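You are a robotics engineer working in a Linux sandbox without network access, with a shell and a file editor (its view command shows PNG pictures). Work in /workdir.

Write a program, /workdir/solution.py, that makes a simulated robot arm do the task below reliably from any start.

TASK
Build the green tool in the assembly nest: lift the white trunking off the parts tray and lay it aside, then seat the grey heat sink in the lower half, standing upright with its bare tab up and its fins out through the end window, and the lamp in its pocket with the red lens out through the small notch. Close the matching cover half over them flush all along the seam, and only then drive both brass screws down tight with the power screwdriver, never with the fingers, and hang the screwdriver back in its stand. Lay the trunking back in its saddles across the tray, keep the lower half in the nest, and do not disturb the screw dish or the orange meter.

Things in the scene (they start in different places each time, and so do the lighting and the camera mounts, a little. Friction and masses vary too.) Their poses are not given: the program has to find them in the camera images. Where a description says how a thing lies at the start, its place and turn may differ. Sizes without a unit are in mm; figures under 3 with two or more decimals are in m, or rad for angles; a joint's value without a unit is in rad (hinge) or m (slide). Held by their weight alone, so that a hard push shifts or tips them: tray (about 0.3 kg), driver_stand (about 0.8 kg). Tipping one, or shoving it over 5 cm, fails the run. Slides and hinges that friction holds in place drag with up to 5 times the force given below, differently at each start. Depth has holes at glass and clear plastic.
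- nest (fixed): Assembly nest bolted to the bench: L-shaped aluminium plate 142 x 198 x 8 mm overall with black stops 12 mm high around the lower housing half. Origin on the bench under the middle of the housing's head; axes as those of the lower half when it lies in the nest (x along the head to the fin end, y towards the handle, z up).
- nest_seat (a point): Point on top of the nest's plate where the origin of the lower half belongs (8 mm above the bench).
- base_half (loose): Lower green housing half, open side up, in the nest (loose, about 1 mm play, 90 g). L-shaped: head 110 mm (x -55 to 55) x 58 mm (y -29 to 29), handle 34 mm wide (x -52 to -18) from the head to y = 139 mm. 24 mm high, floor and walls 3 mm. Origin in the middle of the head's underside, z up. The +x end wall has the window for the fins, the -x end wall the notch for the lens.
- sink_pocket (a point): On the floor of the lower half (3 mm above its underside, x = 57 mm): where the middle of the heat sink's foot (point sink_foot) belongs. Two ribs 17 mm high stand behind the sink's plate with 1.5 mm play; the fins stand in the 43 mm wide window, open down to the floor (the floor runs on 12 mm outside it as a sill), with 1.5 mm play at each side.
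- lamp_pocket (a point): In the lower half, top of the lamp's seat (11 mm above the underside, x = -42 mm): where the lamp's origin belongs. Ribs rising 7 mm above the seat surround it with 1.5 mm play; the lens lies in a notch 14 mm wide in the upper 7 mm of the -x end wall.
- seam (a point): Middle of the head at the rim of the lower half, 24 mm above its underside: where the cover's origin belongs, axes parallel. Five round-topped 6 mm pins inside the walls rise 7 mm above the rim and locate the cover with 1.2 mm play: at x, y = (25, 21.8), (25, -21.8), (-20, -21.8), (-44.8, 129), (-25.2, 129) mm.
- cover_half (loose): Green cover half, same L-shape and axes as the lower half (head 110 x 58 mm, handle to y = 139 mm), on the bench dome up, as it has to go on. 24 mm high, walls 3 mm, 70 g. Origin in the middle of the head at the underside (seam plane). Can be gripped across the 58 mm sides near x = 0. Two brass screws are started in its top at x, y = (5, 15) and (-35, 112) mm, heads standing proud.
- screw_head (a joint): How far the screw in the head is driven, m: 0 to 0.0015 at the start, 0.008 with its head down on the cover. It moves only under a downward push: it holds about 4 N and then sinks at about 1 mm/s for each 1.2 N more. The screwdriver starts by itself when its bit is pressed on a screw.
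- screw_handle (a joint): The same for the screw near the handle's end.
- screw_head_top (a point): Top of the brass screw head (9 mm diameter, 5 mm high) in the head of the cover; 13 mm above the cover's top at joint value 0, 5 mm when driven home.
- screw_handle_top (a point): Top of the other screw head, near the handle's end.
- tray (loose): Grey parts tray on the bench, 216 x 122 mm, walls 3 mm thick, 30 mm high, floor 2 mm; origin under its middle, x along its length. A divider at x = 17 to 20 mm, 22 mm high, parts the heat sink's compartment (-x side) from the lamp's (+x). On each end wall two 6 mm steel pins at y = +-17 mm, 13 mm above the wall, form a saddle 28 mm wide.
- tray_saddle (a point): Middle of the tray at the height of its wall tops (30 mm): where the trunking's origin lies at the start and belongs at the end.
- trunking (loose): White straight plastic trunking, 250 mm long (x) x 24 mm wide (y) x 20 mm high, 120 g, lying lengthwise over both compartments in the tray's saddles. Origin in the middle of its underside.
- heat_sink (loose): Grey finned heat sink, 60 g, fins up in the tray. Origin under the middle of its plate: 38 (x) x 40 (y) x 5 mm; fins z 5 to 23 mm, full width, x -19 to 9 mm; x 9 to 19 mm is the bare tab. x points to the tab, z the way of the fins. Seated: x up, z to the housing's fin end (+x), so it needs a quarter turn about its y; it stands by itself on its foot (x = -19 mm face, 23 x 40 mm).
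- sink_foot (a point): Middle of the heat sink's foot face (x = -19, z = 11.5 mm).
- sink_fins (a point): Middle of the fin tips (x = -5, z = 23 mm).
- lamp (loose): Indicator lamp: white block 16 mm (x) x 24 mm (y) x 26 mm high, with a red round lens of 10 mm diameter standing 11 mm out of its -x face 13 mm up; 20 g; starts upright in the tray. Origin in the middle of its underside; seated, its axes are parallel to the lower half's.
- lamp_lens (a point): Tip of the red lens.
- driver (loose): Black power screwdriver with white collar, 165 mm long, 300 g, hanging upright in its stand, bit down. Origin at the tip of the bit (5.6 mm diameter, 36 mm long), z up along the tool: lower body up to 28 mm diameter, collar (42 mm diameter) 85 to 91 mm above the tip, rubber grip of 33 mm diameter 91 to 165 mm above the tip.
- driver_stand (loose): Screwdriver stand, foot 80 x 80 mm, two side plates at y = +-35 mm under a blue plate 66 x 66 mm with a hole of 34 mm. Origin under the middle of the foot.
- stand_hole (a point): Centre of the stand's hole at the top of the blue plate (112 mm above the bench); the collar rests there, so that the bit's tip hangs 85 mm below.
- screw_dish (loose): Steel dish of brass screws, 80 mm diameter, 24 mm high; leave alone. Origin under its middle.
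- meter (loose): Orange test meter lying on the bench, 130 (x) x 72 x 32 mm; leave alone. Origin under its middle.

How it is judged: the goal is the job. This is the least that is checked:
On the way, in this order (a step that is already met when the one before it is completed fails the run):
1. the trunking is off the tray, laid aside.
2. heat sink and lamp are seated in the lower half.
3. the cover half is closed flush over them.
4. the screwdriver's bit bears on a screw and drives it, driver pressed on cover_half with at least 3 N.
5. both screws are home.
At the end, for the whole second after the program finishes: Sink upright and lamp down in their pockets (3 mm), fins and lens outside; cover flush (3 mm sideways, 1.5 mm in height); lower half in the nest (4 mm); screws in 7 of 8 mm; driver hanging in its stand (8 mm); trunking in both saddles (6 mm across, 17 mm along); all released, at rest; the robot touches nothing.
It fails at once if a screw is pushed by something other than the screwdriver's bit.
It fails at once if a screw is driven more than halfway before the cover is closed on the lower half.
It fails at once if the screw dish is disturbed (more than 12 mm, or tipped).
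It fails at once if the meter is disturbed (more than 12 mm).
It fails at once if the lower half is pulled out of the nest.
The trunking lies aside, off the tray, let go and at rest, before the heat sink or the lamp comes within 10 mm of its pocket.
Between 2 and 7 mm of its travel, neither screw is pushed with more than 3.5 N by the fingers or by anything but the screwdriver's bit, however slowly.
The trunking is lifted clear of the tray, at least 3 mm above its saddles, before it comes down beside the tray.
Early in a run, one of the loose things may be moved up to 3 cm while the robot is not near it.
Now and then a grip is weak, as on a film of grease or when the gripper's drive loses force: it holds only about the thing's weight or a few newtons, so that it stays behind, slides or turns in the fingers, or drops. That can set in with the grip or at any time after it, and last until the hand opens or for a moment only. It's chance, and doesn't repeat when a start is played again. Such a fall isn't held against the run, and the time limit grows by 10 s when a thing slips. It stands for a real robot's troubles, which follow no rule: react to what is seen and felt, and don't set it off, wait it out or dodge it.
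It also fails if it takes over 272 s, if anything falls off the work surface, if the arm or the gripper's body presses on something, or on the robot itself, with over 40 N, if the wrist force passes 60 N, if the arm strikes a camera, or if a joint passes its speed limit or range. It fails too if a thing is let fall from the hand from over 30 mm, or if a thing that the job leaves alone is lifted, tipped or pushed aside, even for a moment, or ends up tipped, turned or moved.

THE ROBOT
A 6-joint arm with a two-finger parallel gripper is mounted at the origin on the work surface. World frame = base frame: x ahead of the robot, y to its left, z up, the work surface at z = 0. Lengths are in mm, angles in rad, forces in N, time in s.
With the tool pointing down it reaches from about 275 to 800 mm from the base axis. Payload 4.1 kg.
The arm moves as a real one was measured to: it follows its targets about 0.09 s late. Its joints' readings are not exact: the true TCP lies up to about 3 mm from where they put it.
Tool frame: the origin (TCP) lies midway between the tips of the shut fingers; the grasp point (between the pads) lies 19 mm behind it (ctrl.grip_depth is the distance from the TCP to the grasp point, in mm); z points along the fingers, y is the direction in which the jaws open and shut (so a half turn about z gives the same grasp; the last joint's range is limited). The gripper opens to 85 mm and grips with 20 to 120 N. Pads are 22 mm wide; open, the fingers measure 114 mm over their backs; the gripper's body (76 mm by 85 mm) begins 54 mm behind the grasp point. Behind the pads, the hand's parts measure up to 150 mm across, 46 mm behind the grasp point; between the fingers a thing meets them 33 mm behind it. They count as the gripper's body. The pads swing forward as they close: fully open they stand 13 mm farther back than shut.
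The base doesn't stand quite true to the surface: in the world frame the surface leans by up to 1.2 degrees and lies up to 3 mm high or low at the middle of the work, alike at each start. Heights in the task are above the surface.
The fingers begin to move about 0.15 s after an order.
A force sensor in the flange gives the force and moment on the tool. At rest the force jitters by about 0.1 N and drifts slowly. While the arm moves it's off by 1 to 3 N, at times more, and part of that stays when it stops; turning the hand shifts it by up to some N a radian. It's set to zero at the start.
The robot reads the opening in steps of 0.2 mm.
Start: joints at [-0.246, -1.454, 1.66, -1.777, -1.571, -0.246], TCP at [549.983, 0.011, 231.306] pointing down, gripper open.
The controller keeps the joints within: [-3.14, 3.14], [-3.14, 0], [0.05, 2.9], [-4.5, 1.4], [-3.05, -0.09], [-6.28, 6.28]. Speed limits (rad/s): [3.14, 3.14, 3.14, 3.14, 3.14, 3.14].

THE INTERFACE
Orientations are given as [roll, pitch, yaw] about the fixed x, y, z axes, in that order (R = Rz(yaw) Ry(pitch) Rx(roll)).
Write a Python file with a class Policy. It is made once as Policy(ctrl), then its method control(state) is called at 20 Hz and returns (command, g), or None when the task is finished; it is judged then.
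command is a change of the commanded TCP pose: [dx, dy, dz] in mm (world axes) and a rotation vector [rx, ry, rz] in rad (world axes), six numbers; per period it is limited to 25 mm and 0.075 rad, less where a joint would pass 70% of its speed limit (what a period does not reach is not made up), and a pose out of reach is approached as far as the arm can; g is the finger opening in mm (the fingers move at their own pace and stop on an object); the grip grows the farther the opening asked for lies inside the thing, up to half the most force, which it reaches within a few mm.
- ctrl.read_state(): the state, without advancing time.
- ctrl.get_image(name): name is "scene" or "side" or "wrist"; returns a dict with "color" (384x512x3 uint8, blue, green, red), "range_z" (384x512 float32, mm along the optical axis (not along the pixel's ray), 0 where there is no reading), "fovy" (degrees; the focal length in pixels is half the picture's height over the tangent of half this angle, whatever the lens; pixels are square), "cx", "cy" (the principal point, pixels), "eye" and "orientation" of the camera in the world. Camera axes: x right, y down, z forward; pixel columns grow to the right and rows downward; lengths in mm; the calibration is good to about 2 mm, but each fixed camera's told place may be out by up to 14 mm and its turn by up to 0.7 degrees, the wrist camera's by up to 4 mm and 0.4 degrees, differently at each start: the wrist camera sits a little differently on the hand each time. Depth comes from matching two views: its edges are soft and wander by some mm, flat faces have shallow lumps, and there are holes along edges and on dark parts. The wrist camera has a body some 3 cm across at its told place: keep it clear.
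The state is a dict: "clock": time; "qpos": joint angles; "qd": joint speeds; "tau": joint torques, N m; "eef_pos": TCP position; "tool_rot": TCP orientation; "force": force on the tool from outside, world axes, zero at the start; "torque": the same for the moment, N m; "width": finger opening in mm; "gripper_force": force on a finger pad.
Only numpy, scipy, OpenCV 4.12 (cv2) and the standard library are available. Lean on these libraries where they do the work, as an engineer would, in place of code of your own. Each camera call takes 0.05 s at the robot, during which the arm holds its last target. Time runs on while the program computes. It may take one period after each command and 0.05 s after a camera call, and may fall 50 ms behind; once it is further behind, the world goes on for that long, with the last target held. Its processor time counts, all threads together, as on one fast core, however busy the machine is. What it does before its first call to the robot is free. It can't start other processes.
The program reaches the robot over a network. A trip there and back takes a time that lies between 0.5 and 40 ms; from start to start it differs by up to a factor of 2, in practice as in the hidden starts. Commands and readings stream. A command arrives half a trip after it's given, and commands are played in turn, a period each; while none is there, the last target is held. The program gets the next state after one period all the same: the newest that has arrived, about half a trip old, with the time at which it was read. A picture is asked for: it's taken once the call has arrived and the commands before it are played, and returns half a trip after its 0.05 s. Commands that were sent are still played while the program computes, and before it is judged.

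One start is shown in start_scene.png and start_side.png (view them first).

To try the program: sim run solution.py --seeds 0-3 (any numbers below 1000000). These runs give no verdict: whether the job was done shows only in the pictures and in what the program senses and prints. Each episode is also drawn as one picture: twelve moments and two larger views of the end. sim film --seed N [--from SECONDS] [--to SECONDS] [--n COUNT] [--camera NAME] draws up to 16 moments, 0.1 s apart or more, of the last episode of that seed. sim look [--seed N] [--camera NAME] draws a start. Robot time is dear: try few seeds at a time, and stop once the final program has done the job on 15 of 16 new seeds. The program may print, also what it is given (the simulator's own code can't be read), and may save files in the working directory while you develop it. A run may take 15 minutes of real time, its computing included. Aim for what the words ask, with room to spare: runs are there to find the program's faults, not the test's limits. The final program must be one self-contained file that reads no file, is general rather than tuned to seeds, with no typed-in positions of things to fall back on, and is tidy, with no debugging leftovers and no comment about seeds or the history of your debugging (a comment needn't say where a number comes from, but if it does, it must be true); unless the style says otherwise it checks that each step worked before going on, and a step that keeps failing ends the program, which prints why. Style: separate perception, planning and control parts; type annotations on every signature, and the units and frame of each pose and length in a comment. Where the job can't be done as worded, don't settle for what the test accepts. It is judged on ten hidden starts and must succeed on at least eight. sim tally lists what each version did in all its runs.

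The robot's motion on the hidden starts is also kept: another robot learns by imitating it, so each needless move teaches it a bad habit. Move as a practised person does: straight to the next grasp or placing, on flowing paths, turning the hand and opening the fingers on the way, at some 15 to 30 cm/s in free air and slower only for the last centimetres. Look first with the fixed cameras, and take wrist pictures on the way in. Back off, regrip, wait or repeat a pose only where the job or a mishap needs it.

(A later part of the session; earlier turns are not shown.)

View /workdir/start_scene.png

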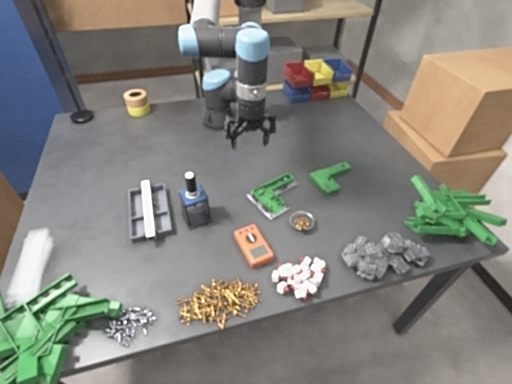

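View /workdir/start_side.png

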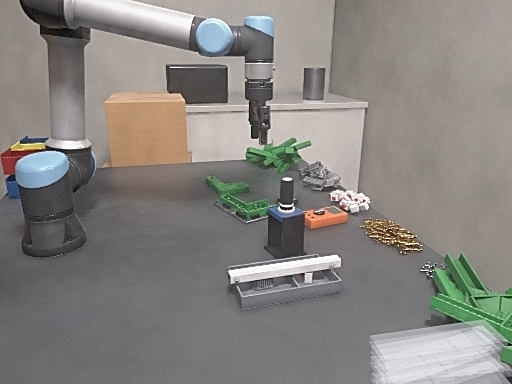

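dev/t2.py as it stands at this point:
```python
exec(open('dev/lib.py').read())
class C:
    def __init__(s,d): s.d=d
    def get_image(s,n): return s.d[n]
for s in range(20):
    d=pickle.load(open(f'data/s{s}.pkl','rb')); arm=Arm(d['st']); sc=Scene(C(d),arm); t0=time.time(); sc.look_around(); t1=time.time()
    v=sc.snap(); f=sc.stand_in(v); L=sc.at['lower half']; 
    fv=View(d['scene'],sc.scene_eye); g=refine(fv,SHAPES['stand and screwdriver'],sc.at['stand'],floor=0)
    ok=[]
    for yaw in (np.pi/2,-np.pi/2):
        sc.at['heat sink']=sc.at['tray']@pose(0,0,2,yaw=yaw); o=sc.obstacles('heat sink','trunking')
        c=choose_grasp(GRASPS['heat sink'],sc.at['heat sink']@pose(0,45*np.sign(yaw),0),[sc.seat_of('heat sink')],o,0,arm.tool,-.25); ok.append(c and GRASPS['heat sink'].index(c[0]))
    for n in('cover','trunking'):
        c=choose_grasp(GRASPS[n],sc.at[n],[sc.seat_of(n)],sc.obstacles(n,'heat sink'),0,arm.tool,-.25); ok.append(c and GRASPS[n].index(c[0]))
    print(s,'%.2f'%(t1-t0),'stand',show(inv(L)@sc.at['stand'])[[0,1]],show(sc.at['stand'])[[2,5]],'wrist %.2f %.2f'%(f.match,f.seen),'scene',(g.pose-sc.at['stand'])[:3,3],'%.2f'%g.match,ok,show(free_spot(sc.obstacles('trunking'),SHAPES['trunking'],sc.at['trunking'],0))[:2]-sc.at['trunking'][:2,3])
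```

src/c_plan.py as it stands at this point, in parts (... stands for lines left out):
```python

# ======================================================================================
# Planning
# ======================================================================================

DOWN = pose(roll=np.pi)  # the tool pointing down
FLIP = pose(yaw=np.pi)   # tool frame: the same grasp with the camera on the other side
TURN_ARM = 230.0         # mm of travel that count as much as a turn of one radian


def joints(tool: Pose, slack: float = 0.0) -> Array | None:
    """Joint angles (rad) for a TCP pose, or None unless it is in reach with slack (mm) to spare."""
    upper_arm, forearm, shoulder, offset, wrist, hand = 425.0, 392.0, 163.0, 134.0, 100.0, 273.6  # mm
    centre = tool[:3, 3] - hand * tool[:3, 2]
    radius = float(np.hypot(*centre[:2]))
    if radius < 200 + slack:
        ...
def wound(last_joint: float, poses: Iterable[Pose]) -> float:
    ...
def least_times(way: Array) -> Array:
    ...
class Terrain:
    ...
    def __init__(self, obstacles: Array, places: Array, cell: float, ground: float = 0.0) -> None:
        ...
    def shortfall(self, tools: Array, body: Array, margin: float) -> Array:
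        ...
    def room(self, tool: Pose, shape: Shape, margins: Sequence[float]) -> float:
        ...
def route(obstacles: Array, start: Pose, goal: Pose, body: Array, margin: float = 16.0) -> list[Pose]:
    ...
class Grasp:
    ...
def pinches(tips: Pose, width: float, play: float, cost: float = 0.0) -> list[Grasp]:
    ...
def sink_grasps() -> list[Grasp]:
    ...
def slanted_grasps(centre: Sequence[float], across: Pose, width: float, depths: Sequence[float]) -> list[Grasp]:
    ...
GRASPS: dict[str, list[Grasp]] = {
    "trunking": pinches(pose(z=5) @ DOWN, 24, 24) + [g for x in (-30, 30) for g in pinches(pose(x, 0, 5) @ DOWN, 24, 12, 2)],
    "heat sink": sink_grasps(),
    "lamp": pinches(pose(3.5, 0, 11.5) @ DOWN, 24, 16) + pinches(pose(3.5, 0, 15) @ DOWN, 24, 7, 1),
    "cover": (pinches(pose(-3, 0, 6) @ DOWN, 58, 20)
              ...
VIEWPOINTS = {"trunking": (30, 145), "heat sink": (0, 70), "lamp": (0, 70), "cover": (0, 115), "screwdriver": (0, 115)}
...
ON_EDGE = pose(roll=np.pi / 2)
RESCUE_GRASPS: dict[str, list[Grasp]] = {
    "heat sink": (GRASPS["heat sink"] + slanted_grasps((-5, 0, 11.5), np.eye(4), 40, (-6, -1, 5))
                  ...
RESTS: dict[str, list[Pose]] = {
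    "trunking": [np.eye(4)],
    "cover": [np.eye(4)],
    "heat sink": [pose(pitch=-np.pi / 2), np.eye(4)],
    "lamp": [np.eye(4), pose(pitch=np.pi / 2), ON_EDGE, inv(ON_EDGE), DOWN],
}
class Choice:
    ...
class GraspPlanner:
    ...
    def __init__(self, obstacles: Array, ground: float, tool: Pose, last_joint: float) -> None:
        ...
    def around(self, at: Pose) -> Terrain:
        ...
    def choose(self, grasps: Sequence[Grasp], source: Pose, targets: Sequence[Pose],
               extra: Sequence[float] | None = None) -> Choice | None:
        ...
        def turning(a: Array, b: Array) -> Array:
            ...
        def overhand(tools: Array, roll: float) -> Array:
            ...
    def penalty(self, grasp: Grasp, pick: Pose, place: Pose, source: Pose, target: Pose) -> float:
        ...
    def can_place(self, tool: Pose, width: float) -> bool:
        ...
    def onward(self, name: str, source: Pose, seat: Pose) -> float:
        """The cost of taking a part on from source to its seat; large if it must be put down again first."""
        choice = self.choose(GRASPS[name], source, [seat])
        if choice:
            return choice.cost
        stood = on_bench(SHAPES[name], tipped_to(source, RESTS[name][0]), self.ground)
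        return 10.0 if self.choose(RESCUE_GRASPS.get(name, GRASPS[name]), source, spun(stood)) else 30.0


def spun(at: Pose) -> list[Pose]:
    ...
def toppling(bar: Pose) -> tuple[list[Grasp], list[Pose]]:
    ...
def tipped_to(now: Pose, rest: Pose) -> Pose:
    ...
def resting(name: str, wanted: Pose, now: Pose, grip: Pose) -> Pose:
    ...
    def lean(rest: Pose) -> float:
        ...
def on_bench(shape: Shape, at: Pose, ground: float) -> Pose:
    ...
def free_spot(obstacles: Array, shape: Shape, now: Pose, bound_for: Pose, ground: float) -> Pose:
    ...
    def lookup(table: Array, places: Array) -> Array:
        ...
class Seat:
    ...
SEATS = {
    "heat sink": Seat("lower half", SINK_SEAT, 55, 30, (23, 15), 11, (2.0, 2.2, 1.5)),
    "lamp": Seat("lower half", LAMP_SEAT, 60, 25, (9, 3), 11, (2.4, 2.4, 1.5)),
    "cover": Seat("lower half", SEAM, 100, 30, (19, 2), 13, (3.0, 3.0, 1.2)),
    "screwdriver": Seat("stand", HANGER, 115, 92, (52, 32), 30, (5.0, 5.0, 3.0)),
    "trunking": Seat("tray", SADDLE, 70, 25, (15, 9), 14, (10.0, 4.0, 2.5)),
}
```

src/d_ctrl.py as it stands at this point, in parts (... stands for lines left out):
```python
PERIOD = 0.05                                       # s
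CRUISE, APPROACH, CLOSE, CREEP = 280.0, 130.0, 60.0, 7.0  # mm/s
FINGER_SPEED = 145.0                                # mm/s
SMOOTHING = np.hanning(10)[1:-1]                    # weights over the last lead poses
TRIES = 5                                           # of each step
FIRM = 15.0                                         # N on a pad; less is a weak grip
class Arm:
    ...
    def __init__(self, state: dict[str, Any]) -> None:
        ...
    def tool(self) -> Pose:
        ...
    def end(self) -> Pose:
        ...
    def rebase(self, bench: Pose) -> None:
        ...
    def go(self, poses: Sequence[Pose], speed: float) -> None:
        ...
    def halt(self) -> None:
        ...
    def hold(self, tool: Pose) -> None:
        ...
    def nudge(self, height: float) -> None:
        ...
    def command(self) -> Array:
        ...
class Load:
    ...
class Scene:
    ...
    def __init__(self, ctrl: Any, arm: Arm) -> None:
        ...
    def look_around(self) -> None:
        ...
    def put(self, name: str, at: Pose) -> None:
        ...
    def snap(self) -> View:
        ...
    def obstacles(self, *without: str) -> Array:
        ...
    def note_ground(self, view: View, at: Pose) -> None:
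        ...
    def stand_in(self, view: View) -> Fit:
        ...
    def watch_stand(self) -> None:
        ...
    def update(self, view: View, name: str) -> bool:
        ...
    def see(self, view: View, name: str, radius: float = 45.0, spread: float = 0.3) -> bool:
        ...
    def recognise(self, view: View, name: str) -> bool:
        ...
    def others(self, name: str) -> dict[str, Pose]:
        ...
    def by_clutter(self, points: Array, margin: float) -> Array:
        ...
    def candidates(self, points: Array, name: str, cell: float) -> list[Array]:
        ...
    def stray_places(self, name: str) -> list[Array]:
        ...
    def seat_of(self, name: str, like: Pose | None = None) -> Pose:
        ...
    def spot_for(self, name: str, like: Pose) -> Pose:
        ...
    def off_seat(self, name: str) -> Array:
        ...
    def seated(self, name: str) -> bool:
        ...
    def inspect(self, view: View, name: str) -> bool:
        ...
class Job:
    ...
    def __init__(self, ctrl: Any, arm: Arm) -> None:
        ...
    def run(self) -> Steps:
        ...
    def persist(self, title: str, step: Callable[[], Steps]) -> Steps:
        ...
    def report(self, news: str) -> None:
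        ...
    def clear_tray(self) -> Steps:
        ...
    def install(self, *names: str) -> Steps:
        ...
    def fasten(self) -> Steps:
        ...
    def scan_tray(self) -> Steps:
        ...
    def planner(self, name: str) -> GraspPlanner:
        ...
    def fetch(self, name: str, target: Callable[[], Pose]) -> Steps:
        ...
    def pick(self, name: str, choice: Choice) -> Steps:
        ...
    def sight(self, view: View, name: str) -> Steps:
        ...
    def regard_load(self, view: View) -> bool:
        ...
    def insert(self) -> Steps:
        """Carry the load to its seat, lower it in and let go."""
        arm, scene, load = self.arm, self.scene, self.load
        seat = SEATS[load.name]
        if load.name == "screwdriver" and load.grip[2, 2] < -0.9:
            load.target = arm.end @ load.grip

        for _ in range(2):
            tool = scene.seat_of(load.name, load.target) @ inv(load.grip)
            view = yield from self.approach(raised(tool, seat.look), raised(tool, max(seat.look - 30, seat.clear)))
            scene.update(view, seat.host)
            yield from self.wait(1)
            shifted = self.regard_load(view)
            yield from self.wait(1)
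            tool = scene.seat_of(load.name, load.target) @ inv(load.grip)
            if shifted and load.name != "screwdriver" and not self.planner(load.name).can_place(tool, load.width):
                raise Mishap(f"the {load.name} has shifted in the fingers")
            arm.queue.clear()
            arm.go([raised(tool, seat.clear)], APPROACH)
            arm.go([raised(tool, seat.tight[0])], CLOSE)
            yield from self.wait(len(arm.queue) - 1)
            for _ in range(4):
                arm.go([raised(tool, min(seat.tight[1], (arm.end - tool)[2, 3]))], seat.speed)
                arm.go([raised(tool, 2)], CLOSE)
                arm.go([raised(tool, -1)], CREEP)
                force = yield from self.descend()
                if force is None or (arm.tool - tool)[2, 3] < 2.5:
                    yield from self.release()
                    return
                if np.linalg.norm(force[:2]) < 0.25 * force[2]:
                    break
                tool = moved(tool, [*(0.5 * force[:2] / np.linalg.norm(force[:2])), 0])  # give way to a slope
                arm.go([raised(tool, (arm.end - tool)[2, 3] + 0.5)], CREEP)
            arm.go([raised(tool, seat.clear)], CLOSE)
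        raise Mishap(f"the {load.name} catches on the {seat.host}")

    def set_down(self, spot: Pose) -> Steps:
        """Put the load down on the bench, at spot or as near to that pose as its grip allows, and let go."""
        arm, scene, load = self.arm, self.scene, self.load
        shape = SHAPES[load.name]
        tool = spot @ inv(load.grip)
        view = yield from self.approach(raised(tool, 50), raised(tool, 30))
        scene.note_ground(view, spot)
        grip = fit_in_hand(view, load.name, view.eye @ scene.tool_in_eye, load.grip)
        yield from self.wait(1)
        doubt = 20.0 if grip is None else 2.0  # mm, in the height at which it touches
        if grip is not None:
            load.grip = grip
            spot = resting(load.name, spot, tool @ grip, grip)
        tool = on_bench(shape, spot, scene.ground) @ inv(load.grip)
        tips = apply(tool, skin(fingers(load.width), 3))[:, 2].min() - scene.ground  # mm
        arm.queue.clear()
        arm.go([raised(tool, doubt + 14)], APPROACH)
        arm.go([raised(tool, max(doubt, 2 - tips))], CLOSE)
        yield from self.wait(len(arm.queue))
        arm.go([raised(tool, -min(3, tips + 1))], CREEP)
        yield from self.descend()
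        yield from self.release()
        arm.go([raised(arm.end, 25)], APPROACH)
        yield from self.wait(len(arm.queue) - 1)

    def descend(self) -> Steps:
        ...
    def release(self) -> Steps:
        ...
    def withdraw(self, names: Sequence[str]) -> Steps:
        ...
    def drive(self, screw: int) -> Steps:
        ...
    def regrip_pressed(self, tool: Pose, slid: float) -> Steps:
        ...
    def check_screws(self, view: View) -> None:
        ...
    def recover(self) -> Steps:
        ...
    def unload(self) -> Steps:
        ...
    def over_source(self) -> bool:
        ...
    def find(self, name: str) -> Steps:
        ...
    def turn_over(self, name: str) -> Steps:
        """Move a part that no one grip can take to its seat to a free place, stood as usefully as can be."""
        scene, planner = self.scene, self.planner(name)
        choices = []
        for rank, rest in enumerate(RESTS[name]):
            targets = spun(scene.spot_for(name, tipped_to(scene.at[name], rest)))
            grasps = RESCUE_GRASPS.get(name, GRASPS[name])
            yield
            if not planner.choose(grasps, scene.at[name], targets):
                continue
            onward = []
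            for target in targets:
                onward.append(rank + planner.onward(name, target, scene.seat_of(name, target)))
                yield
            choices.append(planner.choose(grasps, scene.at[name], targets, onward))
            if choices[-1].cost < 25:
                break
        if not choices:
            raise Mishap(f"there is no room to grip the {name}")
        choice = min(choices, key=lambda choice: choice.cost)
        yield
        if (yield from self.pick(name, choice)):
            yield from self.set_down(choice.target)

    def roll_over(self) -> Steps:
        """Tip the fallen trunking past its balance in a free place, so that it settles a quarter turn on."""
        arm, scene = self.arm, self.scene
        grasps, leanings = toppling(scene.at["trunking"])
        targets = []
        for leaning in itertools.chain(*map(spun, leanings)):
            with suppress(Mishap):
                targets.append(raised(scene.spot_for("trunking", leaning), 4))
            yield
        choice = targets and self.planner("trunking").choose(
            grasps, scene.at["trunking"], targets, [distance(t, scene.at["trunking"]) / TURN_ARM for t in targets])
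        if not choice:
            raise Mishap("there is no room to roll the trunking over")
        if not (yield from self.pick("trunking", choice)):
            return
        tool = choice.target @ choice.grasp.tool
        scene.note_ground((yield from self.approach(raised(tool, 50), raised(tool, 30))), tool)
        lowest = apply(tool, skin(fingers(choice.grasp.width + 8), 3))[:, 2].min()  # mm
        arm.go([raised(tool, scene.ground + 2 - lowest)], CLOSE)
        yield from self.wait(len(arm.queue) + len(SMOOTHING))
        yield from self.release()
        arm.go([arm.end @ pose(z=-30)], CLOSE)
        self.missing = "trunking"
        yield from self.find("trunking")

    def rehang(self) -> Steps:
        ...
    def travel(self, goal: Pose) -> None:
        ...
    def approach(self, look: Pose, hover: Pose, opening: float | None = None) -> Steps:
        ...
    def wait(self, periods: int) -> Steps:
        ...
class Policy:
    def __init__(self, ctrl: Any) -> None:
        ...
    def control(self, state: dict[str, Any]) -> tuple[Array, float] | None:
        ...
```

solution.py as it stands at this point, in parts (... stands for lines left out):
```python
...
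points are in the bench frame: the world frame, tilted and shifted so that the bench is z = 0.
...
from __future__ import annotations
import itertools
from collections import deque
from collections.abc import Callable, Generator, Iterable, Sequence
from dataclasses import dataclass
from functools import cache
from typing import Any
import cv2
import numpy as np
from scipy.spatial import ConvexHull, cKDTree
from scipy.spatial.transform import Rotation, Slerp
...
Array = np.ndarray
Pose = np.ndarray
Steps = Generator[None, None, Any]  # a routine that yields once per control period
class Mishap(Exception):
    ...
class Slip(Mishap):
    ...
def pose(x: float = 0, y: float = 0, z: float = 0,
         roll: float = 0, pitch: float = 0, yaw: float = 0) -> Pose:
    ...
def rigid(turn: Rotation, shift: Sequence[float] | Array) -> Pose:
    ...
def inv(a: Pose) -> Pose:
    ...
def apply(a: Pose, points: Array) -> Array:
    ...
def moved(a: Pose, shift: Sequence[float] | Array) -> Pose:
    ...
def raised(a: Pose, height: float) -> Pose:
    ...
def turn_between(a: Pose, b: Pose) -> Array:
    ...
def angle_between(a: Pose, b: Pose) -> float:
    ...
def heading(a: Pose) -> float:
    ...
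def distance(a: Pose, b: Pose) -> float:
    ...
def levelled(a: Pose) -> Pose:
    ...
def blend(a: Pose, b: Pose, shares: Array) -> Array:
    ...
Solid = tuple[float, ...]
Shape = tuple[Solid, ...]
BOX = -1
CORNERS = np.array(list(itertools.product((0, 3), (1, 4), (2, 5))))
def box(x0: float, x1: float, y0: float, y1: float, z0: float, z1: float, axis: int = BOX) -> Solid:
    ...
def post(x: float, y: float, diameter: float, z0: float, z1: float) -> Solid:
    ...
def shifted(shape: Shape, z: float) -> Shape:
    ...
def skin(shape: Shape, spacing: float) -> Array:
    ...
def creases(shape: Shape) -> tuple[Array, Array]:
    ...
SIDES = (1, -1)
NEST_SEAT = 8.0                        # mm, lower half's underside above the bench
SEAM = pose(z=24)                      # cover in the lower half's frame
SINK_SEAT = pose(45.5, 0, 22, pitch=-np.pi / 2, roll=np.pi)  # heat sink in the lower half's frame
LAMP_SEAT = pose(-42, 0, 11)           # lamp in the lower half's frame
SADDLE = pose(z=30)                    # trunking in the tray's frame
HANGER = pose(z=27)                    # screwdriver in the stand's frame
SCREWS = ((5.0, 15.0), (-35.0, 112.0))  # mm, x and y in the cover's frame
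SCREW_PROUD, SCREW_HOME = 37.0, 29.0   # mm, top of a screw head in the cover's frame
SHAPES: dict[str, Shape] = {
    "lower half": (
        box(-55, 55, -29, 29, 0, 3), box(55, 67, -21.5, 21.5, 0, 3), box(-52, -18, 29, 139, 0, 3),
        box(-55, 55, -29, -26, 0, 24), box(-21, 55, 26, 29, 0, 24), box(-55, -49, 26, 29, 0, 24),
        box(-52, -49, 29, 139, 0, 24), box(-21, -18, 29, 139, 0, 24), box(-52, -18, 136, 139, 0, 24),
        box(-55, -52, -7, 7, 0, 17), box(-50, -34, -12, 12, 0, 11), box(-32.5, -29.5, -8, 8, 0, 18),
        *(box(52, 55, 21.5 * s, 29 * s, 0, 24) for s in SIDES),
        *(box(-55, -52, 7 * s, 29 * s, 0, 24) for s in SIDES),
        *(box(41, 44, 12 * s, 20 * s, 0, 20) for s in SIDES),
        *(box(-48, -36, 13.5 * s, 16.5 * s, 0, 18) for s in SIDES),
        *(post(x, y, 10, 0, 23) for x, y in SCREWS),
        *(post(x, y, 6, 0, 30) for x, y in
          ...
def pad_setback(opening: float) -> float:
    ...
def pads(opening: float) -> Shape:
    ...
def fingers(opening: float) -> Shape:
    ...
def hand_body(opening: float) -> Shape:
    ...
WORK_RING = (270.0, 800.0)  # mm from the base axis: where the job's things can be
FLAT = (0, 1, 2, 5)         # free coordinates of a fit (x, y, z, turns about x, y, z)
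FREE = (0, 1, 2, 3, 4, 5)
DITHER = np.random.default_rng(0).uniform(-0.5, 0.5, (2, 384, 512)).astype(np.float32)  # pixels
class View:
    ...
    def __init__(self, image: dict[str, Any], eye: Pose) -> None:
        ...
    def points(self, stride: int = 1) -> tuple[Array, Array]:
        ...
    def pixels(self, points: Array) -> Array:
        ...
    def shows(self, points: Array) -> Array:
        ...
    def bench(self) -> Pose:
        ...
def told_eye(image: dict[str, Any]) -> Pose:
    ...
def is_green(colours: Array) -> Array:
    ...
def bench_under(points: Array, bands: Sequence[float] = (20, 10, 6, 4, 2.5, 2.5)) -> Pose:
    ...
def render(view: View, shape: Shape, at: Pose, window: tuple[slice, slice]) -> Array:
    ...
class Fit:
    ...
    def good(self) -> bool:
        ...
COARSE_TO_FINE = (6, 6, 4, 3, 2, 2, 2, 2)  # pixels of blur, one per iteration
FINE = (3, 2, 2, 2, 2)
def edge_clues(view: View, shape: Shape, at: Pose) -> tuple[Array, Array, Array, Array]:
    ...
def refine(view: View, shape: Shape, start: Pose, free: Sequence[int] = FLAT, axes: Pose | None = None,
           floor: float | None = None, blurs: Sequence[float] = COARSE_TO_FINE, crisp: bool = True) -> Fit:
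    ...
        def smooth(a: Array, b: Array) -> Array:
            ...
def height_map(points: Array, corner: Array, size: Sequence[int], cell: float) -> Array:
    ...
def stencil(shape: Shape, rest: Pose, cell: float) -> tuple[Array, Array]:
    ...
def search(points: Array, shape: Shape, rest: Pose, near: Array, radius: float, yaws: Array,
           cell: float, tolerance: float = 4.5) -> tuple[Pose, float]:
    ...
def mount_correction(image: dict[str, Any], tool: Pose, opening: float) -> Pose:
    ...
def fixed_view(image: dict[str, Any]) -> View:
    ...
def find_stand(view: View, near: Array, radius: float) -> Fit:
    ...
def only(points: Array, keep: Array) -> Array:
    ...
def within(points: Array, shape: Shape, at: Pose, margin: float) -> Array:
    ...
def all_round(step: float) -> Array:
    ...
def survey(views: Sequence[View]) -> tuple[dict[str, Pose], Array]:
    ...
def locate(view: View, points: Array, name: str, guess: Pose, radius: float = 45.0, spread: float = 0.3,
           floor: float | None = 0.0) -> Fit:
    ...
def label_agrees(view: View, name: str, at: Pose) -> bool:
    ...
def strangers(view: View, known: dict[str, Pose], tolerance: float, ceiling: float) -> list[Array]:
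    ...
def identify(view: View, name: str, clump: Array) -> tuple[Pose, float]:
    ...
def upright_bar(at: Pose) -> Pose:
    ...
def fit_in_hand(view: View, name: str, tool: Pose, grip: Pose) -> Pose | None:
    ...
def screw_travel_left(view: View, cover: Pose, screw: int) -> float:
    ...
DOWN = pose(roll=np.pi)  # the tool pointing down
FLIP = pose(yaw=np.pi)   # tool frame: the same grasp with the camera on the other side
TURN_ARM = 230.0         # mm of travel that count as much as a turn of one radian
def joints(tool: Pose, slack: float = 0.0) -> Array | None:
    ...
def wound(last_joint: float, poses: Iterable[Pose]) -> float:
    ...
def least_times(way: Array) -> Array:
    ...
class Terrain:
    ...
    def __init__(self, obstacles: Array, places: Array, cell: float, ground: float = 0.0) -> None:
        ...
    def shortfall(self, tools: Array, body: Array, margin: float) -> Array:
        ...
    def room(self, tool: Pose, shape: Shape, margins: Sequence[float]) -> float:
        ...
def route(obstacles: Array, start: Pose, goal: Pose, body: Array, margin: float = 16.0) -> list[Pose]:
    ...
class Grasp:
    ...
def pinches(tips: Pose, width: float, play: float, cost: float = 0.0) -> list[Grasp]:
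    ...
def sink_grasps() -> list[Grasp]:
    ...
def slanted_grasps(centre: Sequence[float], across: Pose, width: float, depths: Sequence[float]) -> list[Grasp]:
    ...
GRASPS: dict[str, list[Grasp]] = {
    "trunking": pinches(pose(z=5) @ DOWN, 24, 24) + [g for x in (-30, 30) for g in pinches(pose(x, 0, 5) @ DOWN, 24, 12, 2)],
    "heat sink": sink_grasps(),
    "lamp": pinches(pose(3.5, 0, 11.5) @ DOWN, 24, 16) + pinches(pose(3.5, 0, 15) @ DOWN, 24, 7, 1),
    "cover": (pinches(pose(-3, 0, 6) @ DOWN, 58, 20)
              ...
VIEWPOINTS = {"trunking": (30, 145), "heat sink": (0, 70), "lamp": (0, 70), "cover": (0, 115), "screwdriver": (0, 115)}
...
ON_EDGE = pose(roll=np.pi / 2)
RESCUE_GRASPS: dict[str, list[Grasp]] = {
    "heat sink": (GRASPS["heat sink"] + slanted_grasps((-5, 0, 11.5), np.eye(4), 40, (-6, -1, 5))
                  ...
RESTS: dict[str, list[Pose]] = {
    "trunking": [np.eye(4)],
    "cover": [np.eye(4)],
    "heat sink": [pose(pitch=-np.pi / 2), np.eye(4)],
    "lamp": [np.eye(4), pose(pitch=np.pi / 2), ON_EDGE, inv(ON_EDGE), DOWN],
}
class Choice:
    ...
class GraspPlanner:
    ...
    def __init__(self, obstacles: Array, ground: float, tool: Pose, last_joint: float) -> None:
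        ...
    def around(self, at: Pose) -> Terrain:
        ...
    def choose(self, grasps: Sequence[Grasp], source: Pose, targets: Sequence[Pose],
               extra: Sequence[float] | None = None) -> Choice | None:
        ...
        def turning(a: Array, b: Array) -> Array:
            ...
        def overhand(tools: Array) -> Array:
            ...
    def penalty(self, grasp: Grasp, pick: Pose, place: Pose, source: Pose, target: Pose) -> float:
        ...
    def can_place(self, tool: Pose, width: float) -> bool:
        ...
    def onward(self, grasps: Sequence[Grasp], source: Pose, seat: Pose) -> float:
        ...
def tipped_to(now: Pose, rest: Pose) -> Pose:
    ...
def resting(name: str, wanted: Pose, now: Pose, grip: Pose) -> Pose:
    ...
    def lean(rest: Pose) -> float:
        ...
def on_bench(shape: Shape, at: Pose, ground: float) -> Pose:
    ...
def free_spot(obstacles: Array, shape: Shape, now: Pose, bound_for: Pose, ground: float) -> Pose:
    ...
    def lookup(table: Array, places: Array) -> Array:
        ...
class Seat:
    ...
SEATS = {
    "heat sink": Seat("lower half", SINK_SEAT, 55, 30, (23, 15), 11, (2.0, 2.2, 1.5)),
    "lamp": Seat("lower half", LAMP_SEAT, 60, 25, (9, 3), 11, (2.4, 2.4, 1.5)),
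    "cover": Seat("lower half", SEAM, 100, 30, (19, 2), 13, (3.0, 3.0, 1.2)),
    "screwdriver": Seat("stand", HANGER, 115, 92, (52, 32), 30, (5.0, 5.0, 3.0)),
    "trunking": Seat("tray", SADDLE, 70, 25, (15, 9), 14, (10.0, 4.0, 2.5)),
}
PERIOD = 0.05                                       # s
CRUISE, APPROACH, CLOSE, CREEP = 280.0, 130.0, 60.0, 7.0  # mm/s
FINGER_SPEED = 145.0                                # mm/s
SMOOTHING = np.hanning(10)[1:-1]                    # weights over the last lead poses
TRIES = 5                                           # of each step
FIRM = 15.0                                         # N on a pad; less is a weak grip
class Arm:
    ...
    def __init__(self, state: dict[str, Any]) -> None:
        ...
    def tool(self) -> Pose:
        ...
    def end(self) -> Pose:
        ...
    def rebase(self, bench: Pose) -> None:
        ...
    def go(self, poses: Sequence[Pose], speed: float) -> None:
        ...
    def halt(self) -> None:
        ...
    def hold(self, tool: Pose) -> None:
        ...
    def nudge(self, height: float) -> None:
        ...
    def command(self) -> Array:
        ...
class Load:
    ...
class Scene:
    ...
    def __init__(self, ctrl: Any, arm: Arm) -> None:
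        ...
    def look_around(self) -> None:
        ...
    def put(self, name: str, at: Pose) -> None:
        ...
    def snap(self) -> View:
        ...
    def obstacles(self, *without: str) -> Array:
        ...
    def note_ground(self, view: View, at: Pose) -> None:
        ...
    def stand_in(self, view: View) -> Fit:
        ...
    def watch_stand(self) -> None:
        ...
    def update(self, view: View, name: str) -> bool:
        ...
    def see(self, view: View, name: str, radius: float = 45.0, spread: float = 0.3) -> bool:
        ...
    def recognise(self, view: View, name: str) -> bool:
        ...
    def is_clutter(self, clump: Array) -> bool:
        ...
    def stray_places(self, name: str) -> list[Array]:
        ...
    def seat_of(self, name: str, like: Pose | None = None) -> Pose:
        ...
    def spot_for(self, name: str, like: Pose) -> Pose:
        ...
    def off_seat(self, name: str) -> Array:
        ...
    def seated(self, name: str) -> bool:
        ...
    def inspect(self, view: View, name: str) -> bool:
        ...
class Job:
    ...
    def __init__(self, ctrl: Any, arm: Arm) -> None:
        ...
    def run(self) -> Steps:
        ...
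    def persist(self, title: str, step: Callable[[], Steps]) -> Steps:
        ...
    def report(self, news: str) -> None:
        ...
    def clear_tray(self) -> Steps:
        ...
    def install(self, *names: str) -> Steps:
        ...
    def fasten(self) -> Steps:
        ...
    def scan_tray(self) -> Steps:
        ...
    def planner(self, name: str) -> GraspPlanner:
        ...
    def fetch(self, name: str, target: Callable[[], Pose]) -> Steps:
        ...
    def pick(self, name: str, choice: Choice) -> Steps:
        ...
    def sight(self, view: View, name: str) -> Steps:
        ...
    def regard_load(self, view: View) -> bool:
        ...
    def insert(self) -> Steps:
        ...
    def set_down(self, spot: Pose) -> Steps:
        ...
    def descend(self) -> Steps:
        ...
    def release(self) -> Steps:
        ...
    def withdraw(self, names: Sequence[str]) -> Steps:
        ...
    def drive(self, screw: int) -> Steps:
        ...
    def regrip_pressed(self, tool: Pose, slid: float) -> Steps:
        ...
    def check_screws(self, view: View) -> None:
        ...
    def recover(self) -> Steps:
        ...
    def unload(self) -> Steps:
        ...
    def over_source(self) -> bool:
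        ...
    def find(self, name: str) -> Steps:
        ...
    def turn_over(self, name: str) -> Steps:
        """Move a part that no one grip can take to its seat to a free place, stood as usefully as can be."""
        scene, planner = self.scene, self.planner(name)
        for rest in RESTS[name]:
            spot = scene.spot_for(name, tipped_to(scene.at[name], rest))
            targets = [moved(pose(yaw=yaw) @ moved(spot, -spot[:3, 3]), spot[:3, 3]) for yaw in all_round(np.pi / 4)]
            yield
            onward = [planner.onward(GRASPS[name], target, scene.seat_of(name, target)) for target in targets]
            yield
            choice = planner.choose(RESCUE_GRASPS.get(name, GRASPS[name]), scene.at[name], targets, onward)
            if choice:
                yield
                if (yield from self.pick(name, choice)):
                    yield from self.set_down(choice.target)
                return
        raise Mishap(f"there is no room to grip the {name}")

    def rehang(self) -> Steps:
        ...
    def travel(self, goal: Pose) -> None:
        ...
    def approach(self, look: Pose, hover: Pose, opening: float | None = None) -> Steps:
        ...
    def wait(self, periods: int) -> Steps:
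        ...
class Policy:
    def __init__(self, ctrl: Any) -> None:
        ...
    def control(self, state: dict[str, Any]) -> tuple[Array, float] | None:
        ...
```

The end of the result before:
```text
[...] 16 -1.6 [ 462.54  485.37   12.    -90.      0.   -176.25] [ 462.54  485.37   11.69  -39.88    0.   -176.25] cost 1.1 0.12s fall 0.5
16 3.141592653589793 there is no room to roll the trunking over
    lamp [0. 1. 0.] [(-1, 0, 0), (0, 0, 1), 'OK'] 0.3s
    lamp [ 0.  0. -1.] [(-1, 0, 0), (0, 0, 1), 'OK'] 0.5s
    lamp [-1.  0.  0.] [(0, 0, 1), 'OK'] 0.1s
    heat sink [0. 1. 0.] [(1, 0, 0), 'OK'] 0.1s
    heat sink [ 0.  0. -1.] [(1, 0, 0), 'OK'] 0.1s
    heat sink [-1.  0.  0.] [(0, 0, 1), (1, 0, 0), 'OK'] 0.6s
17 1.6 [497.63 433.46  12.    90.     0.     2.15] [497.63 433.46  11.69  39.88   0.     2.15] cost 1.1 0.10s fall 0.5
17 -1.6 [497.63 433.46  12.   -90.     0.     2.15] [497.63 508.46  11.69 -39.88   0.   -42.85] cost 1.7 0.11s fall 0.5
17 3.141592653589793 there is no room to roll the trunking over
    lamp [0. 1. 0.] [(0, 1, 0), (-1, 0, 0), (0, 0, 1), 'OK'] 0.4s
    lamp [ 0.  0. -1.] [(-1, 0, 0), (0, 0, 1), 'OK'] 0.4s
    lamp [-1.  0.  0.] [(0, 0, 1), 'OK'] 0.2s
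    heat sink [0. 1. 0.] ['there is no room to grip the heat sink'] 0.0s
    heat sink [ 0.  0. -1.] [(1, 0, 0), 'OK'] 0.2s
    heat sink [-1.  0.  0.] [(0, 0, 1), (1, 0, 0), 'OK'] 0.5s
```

```bash
cd /workdir && cat > /tmp/t2.py <<'E'
exec(open('/tmp/t.py').read().split('rng=')[0])
from collections import Counter
def why(pl,grasps,source,targets):
    c=Counter()
    for g in grasps:
        pick=source@g.tool
        if not(pick[2,2]<-.35 and abs(pick[2,1])<.7): continue
        for t in targets:
            place=t@g.tool
            if not(place[2,2]<-.35 and abs(place[2,1])<.9): continue
            here=pl.around(source)
            if apply(place, skin(fingers(g.width), 3))[:, 2].min() < pl.ground + 1: c['placefingers']+=1
            elif not here.room(pick, fingers(g.opening) + pads(g.width), (1,)): c['pickfingers']+=1
            elif joints(pick,25) is None or joints(pick@pose(z=-80),25) is None: c['pickreach']+=1
            elif joints(place,25) is None or joints(raised(place,90),25) is None: c['placereach']+=1
            elif not here.room(pick, hand_body(g.opening), (2,)): c['pickbody']+=1
            elif not pl.around(t).room(place, hand_body(g.width+8), (2,)): c['placebody']+=1
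            else: c['ok']+=1
    return dict(c)
rng=np.random.default_rng(0)
for s in (0,3,4,9,11,16,17):
    pics,log=load(s); p=[q for q in pics if 'lamp' in q['at'] and q['cam']=='wrist'][1]
    arm=Arm(p['st']); arm.rebase(p['bench']); job=Job(None,arm); job.scene=sc=scene_at(p)
    for name in ('lamp','heat sink'):
      keep=sc.at[name]
      for k,rest in enumerate((ON_EDGE,DOWN,pose(pitch=np.pi/2))):
        sc.at[name]=sc.spot_for(name,pose(rng.uniform(380,650),rng.uniform(-200,200),yaw=rng.uniform(-3,3))@rest)
        if (s,name,k) in ((3,'lamp',1),(9,'lamp',0),(11,'lamp',0),(17,'heat sink',0),(9,'lamp',2)):
            pl=job.planner(name); print(s,name,show(sc.at[name]),'stand',show(sc.at['stand'])[:2])
            for r in RESTS[name][:2]:
                spot=sc.spot_for(name,tipped_to(sc.at[name],r)); print('    ',show(spot),why(pl,RESCUE_GRASPS[name],sc.at[name],spun(spot)),[pl.onward(name,t,sc.seat_of(name)) for t in spun(spot)])
      sc.at[name]=keep
E
python3 /tmp/t2.py
```

```text
3 lamp [413.56 128.25  26.   180.     0.    50.6 ] stand [ 676.56 -133.24]
     [413.56 128.25   0.    -0.     0.    50.6 ] {} [np.float64(4.852631335505036), np.float64(3.8388541654398525), np.float64(2.4190482351376943), np.float64(1.2138845113607033), np.float64(1.4882284040457023), np.float64(2.808568541930355), np.float64(3.5661491415759077), np.float64(3.9317817445938146)]
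     [413.56 128.25   8.   129.4   90.     0.  ] {'pickreach': 80, 'placefingers': 64} [10.0, 10.0, 10.0, 30.0, 30.0, 10.0, 10.0, 10.0]
9 lamp [425.75  10.11  12.    90.     0.   -17.07] stand [583.31 -80.9 ]
     [425.75  10.11   0.    -0.     0.   -17.07] {} [np.float64(4.608220320500663), np.float64(6.030945428188588), np.float64(5.60342646747652), np.float64(4.20864633902625), np.float64(2.88311114568475), np.float64(1.8668881117884994), np.float64(2.8170318043948868), np.float64(4.154404768252904)]
     [425.75  10.11   8.   107.07  90.     0.  ] {'pickreach': 80, 'placefingers': 64} [10.0, 10.0, 30.0, 30.0, 10.0, 10.0, 10.0, 10.0]
9 lamp [429.23  -0.59   8.   140.69  90.     0.  ] stand [583.31 -80.9 ]
     [ 429.23   -0.59    0.     -0.      0.   -140.69] {'pickreach': 80, 'pickfingers': 64} [np.float64(1.991222162274034), np.float64(3.1385537493124334), np.float64(4.409924536429012), np.float64(4.707481670024797), np.float64(5.951060024127857), np.float64(5.274240097339871), np.float64(3.8582585603852877), np.float64(2.5850193671861756)]
     [429.23  -0.59   8.   140.69  90.     0.  ] {'placereach': 48, 'pickbody': 56, 'placefingers': 256, 'ok': 334, 'placebody': 10, 'pickreach': 160} [10.0, 10.0, 10.0, 30.0, 30.0, 10.0, 30.0, 10.0]
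11 lamp [423.9  121.84  12.    90.     0.    -0.04] stand [716.68 -31.97]
     [423.9  121.84   0.    -0.     0.    -0.04] {} [np.float64(2.960616020107577), np.float64(5.10448413924744), np.float64(3.534852939363413), np.float64(1.9670433526376392), np.float64(1.13477983605173), np.float64(2.664526784954621), np.float64(3.3698544120988987), np.float64(3.3728411521680197)]
     [423.9  121.84   8.    90.04  90.     0.  ] {'pickreach': 80, 'placefingers': 64} [10.0, 10.0, 30.0, 30.0, 10.0, 10.0, 10.0, 10.0]
17 heat sink [ 382.84  166.53   20.     90.      0.   -148.96] stand [546.23  85.75]
     [382.84 151.53  19.   -58.96 -90.     0.  ] {'pickreach': 144} [np.float64(3.365238363076755), np.float64(1.7998927479817985), np.float64(1.3895554918728155), np.float64(2.952674694069465), np.float64(4.16470552395502), np.float64(4.170156235654962), np.float64(4.371700226227898), np.float64(4.934593424931921)]
     [ 382.84  166.53    0.      0.      0.   -148.96] {} [10.0, 10.0, 10.0, 30.0, 30.0, 10.0, 10.0, 10.0]
```

```bash
cd /workdir && cat > /tmp/e5.py <<'E'
exec(open('dev/ed.py').read())
c=F('c_plan.py')
c.between('''        stood = on_bench(SHAPES[name], tipped_to(source, RESTS[name][0]), self.ground)''','def spun(','''        for rank, rest in enumerate(RESTS[name][:2]):
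            stood = on_bench(SHAPES[name], tipped_to(source, rest), self.ground)
            if self.choose(RESCUE_GRASPS.get(name, GRASPS[name]), source, spun(stood)):
                return DETOUR * (1 + rank)
        return DETOUR * 3


''')
c.r("large if it must be put down again first.","each further regrip is a DETOUR.")
c.r('''TURN_ARM = 230.0         # mm of travel that count as much as a turn of one radian
''','''TURN_ARM = 230.0         # mm of travel that count as much as a turn of one radian
DETOUR = 12.0            # rad of turning that count as much as putting a part down to grip it anew
''')
d=F('d_ctrl.py')
d.r("for rank, rest in enumerate(RESTS[name]):\n            targets","for rest in RESTS[name]:\n            targets")
d.r("onward.append(rank + planner.onward(","onward.append(planner.onward(")
d.r("if choices[-1].cost < 25:","if choices[-1].cost < 2 * DETOUR:")
d.r("raised(scene.spot_for(\"trunking\", leaning), 4)","raised(scene.spot_for(\"trunking\", leaning), 9)")
d.between('''        lowest = apply(tool, skin(fingers(choice.grasp.width + 8)''','''        yield from self.release()
        arm.go([arm.end @ pose(z=-30)]''','''        lowest = min(apply(tool, skin(fingers(choice.grasp.width + 8), 3))[:, 2].min(),
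                     apply(choice.target, skin(SHAPES["trunking"], 20))[:, 2].min())  # mm
        arm.go([raised(tool, scene.ground + 7 - lowest)], CLOSE)
        arm.go([raised(arm.end, -4)], 2 * CREEP)
        yield from self.descend()
''')
E
python3 /tmp/e5.py; sed -i "s/4+2-low/9+3-min(low,9)/" /tmp/t.py; python3 /tmp/t.py | grep -v "(1, 0, 0), 'OK'\] 0.[0-3]s"
```

```text
0 1.6 [ 426.11 -492.22   12.     90.      0.     -8.28] [ 411.11 -552.22   16.69   39.88    0.     36.72] cost 2.3 0.18s fall 3.0
0 -1.6 [ 426.11 -492.22   12.    -90.      0.     -8.28] [ 426.11 -492.22   16.69  -39.88    0.     -8.28] cost 1.8 0.15s fall 3.0
0 3.1 [ 426.11 -492.22   20.    180.      0.     -8.28] [ 426.11 -492.22   29.29 -119.49   -0.     -8.28] cost 2.8 0.30s fall 9.0
    lamp [0. 1. 0.] [(-1, 0, 0), (0, 0, 1), 'OK'] 0.8s
    lamp [ 0.  0. -1.] [(-1, 0, 0), (0, 0, 1), 'OK'] 0.3s
    lamp [-1.  0.  0.] [(0, 0, 1), 'OK'] 0.2s
    heat sink [-1.  0.  0.] [(0, 0, 1), 'OK'] 0.3s
3 1.6 [ 485.01 -346.97   12.     90.      0.   -179.41] [ 485.01 -346.97   16.69   39.88    0.   -179.41] cost 1.8 0.14s fall 3.0
3 -1.6 [ 485.01 -346.97   12.    -90.      0.   -179.41] [ 440.01 -406.97   16.69  -39.88    0.    135.59] cost 2.4 0.15s fall 3.0
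3 3.1 [ 485.01 -346.97   20.    180.      0.   -179.41] [ 485.01 -346.97   29.29  119.49    0.   -179.41] cost 2.8 0.27s fall 9.0
    lamp [0. 1. 0.] [(-1, 0, 0), (0, 0, 1), 'OK'] 0.9s
    lamp [ 0.  0. -1.] [(0, 0, -1), (-1, 0, 0), (0, 0, 1), 'OK'] 0.7s
    lamp [-1.  0.  0.] [(0, 0, 1), 'OK'] 0.2s
    heat sink [-1.  0.  0.] ['there is no room to grip the heat sink'] 0.0s
4 1.6 [ 513.02  510.88   12.     90.      0.   -179.98] [453.02 570.88  16.69  39.88   0.   135.02] cost 2.4 0.14s fall 3.0
4 -1.6 [ 513.02  510.88   12.    -90.      0.   -179.98] [ 393.02  525.88   16.69  -39.88    0.   -134.98] cost 2.6 0.13s fall 3.0
4 3.1 [ 513.02  510.88   20.   -180.      0.   -179.98] [ 393.02  525.88   29.29 -119.49    0.   -134.98] cost 3.5 0.28s fall 9.0
    lamp [0. 1. 0.] [(-1, 0, 0), (0, 0, 1), 'OK'] 0.4s
    lamp [ 0.  0. -1.] [(-1, 0, 0), (0, 0, 1), 'OK'] 0.4s
    lamp [-1.  0.  0.] [(0, 0, 1), 'OK'] 0.1s
    heat sink [-1.  0.  0.] [(0, 0, 1), 'OK'] 0.2s
9 1.6 [ 513.88 -357.62   12.     90.      0.     -7.09] [ 498.88 -417.62   16.69   39.88    0.     37.91] cost 2.6 0.13s fall 3.0
9 -1.6 [ 513.88 -357.62   12.    -90.      0.     -7.09] [ 513.88 -357.62   16.69  -39.88    0.     -7.09] cost 2.1 0.12s fall 3.0
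9 3.1 [ 513.88 -357.62   20.    180.      0.     -7.09] [ 513.88 -357.62   29.29 -119.49    0.     -7.09] cost 3.1 0.28s fall 9.0
    lamp [0. 1. 0.] [(0, 1, 0), (-1, 0, 0), (0, 0, 1), 'OK'] 0.8s
    lamp [ 0.  0. -1.] [(-1, 0, 0), (0, 0, 1), 'OK'] 0.4s
    lamp [-1.  0.  0.] [(-1, 0, 0), (0, 0, 1), 'OK'] 0.5s
    heat sink [-1.  0.  0.] ['there is no room to grip the heat sink'] 0.0s
11 1.6 [ 460.66  490.89   12.     90.      0.   -179.65] [460.66 565.89  16.69  39.88   0.   135.35] cost 1.6 0.13s fall 3.0
11 -1.6 [ 460.66  490.89   12.    -90.      0.   -179.65] [ 460.66  490.89   16.69  -39.88    0.   -179.65] cost 1.1 0.13s fall 3.0
11 3.1 [ 460.66  490.89   20.    180.      0.   -179.65] [ 370.66  535.89   29.29 -119.49    0.   -134.65] cost 3.0 0.28s fall 9.0
    lamp [0. 1. 0.] [(0, 1, 0), (-1, 0, 0), (0, 0, 1), 'OK'] 1.0s
    lamp [ 0.  0. -1.] [(-1, 0, 0), (0, 0, 1), 'OK'] 0.6s
    lamp [-1.  0.  0.] [(0, 0, 1), 'OK'] 0.1s
    heat sink [-1.  0.  0.] ['there is no room to grip the heat sink'] 0.0s
16 1.6 [ 462.54  485.37   12.     90.      0.   -176.25] [462.54 560.37  16.69  39.88   0.   138.75] cost 1.7 0.13s fall 3.0
16 -1.6 [ 462.54  485.37   12.    -90.      0.   -176.25] [ 462.54  485.37   16.69  -39.88    0.   -176.25] cost 1.2 0.13s fall 3.0
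16 3.1 [ 462.54  485.37   20.    180.      0.   -176.25] [ 462.54  485.37   29.29 -119.49    0.   -176.25] cost 3.1 0.30s fall 9.0
    lamp [0. 1. 0.] [(-1, 0, 0), (0, 0, 1), 'OK'] 0.3s
    lamp [ 0.  0. -1.] [(-1, 0, 0), (0, 0, 1), 'OK'] 0.5s
    lamp [-1.  0.  0.] [(0, 0, 1), 'OK'] 0.1s
    heat sink [-1.  0.  0.] [(0, 0, 1), (1, 0, 0), 'OK'] 0.6s
17 1.6 [497.63 433.46  12.    90.     0.     2.15] [497.63 433.46  16.69  39.88   0.     2.15] cost 1.1 0.14s fall 3.0
17 -1.6 [497.63 433.46  12.   -90.     0.     2.15] [497.63 508.46  16.69 -39.88   0.   -42.85] cost 1.7 0.15s fall 3.0
17 3.1 [497.63 433.46  20.   180.     0.     2.15] [497.63 433.46  29.29 119.49   0.     2.15] cost 2.1 0.28s fall 9.0
    lamp [0. 1. 0.] [(0, 1, 0), (-1, 0, 0), (0, 0, 1), 'OK'] 0.6s
    lamp [ 0.  0. -1.] [(-1, 0, 0), (0, 0, 1), 'OK'] 0.4s
    lamp [-1.  0.  0.] [(0, 0, 1), 'OK'] 0.2s
    heat sink [0. 1. 0.] ['there is no room to grip the heat sink'] 0.0s
    heat sink [-1.  0.  0.] [(0, 0, 1), (1, 0, 0), 'OK'] 0.5s
```

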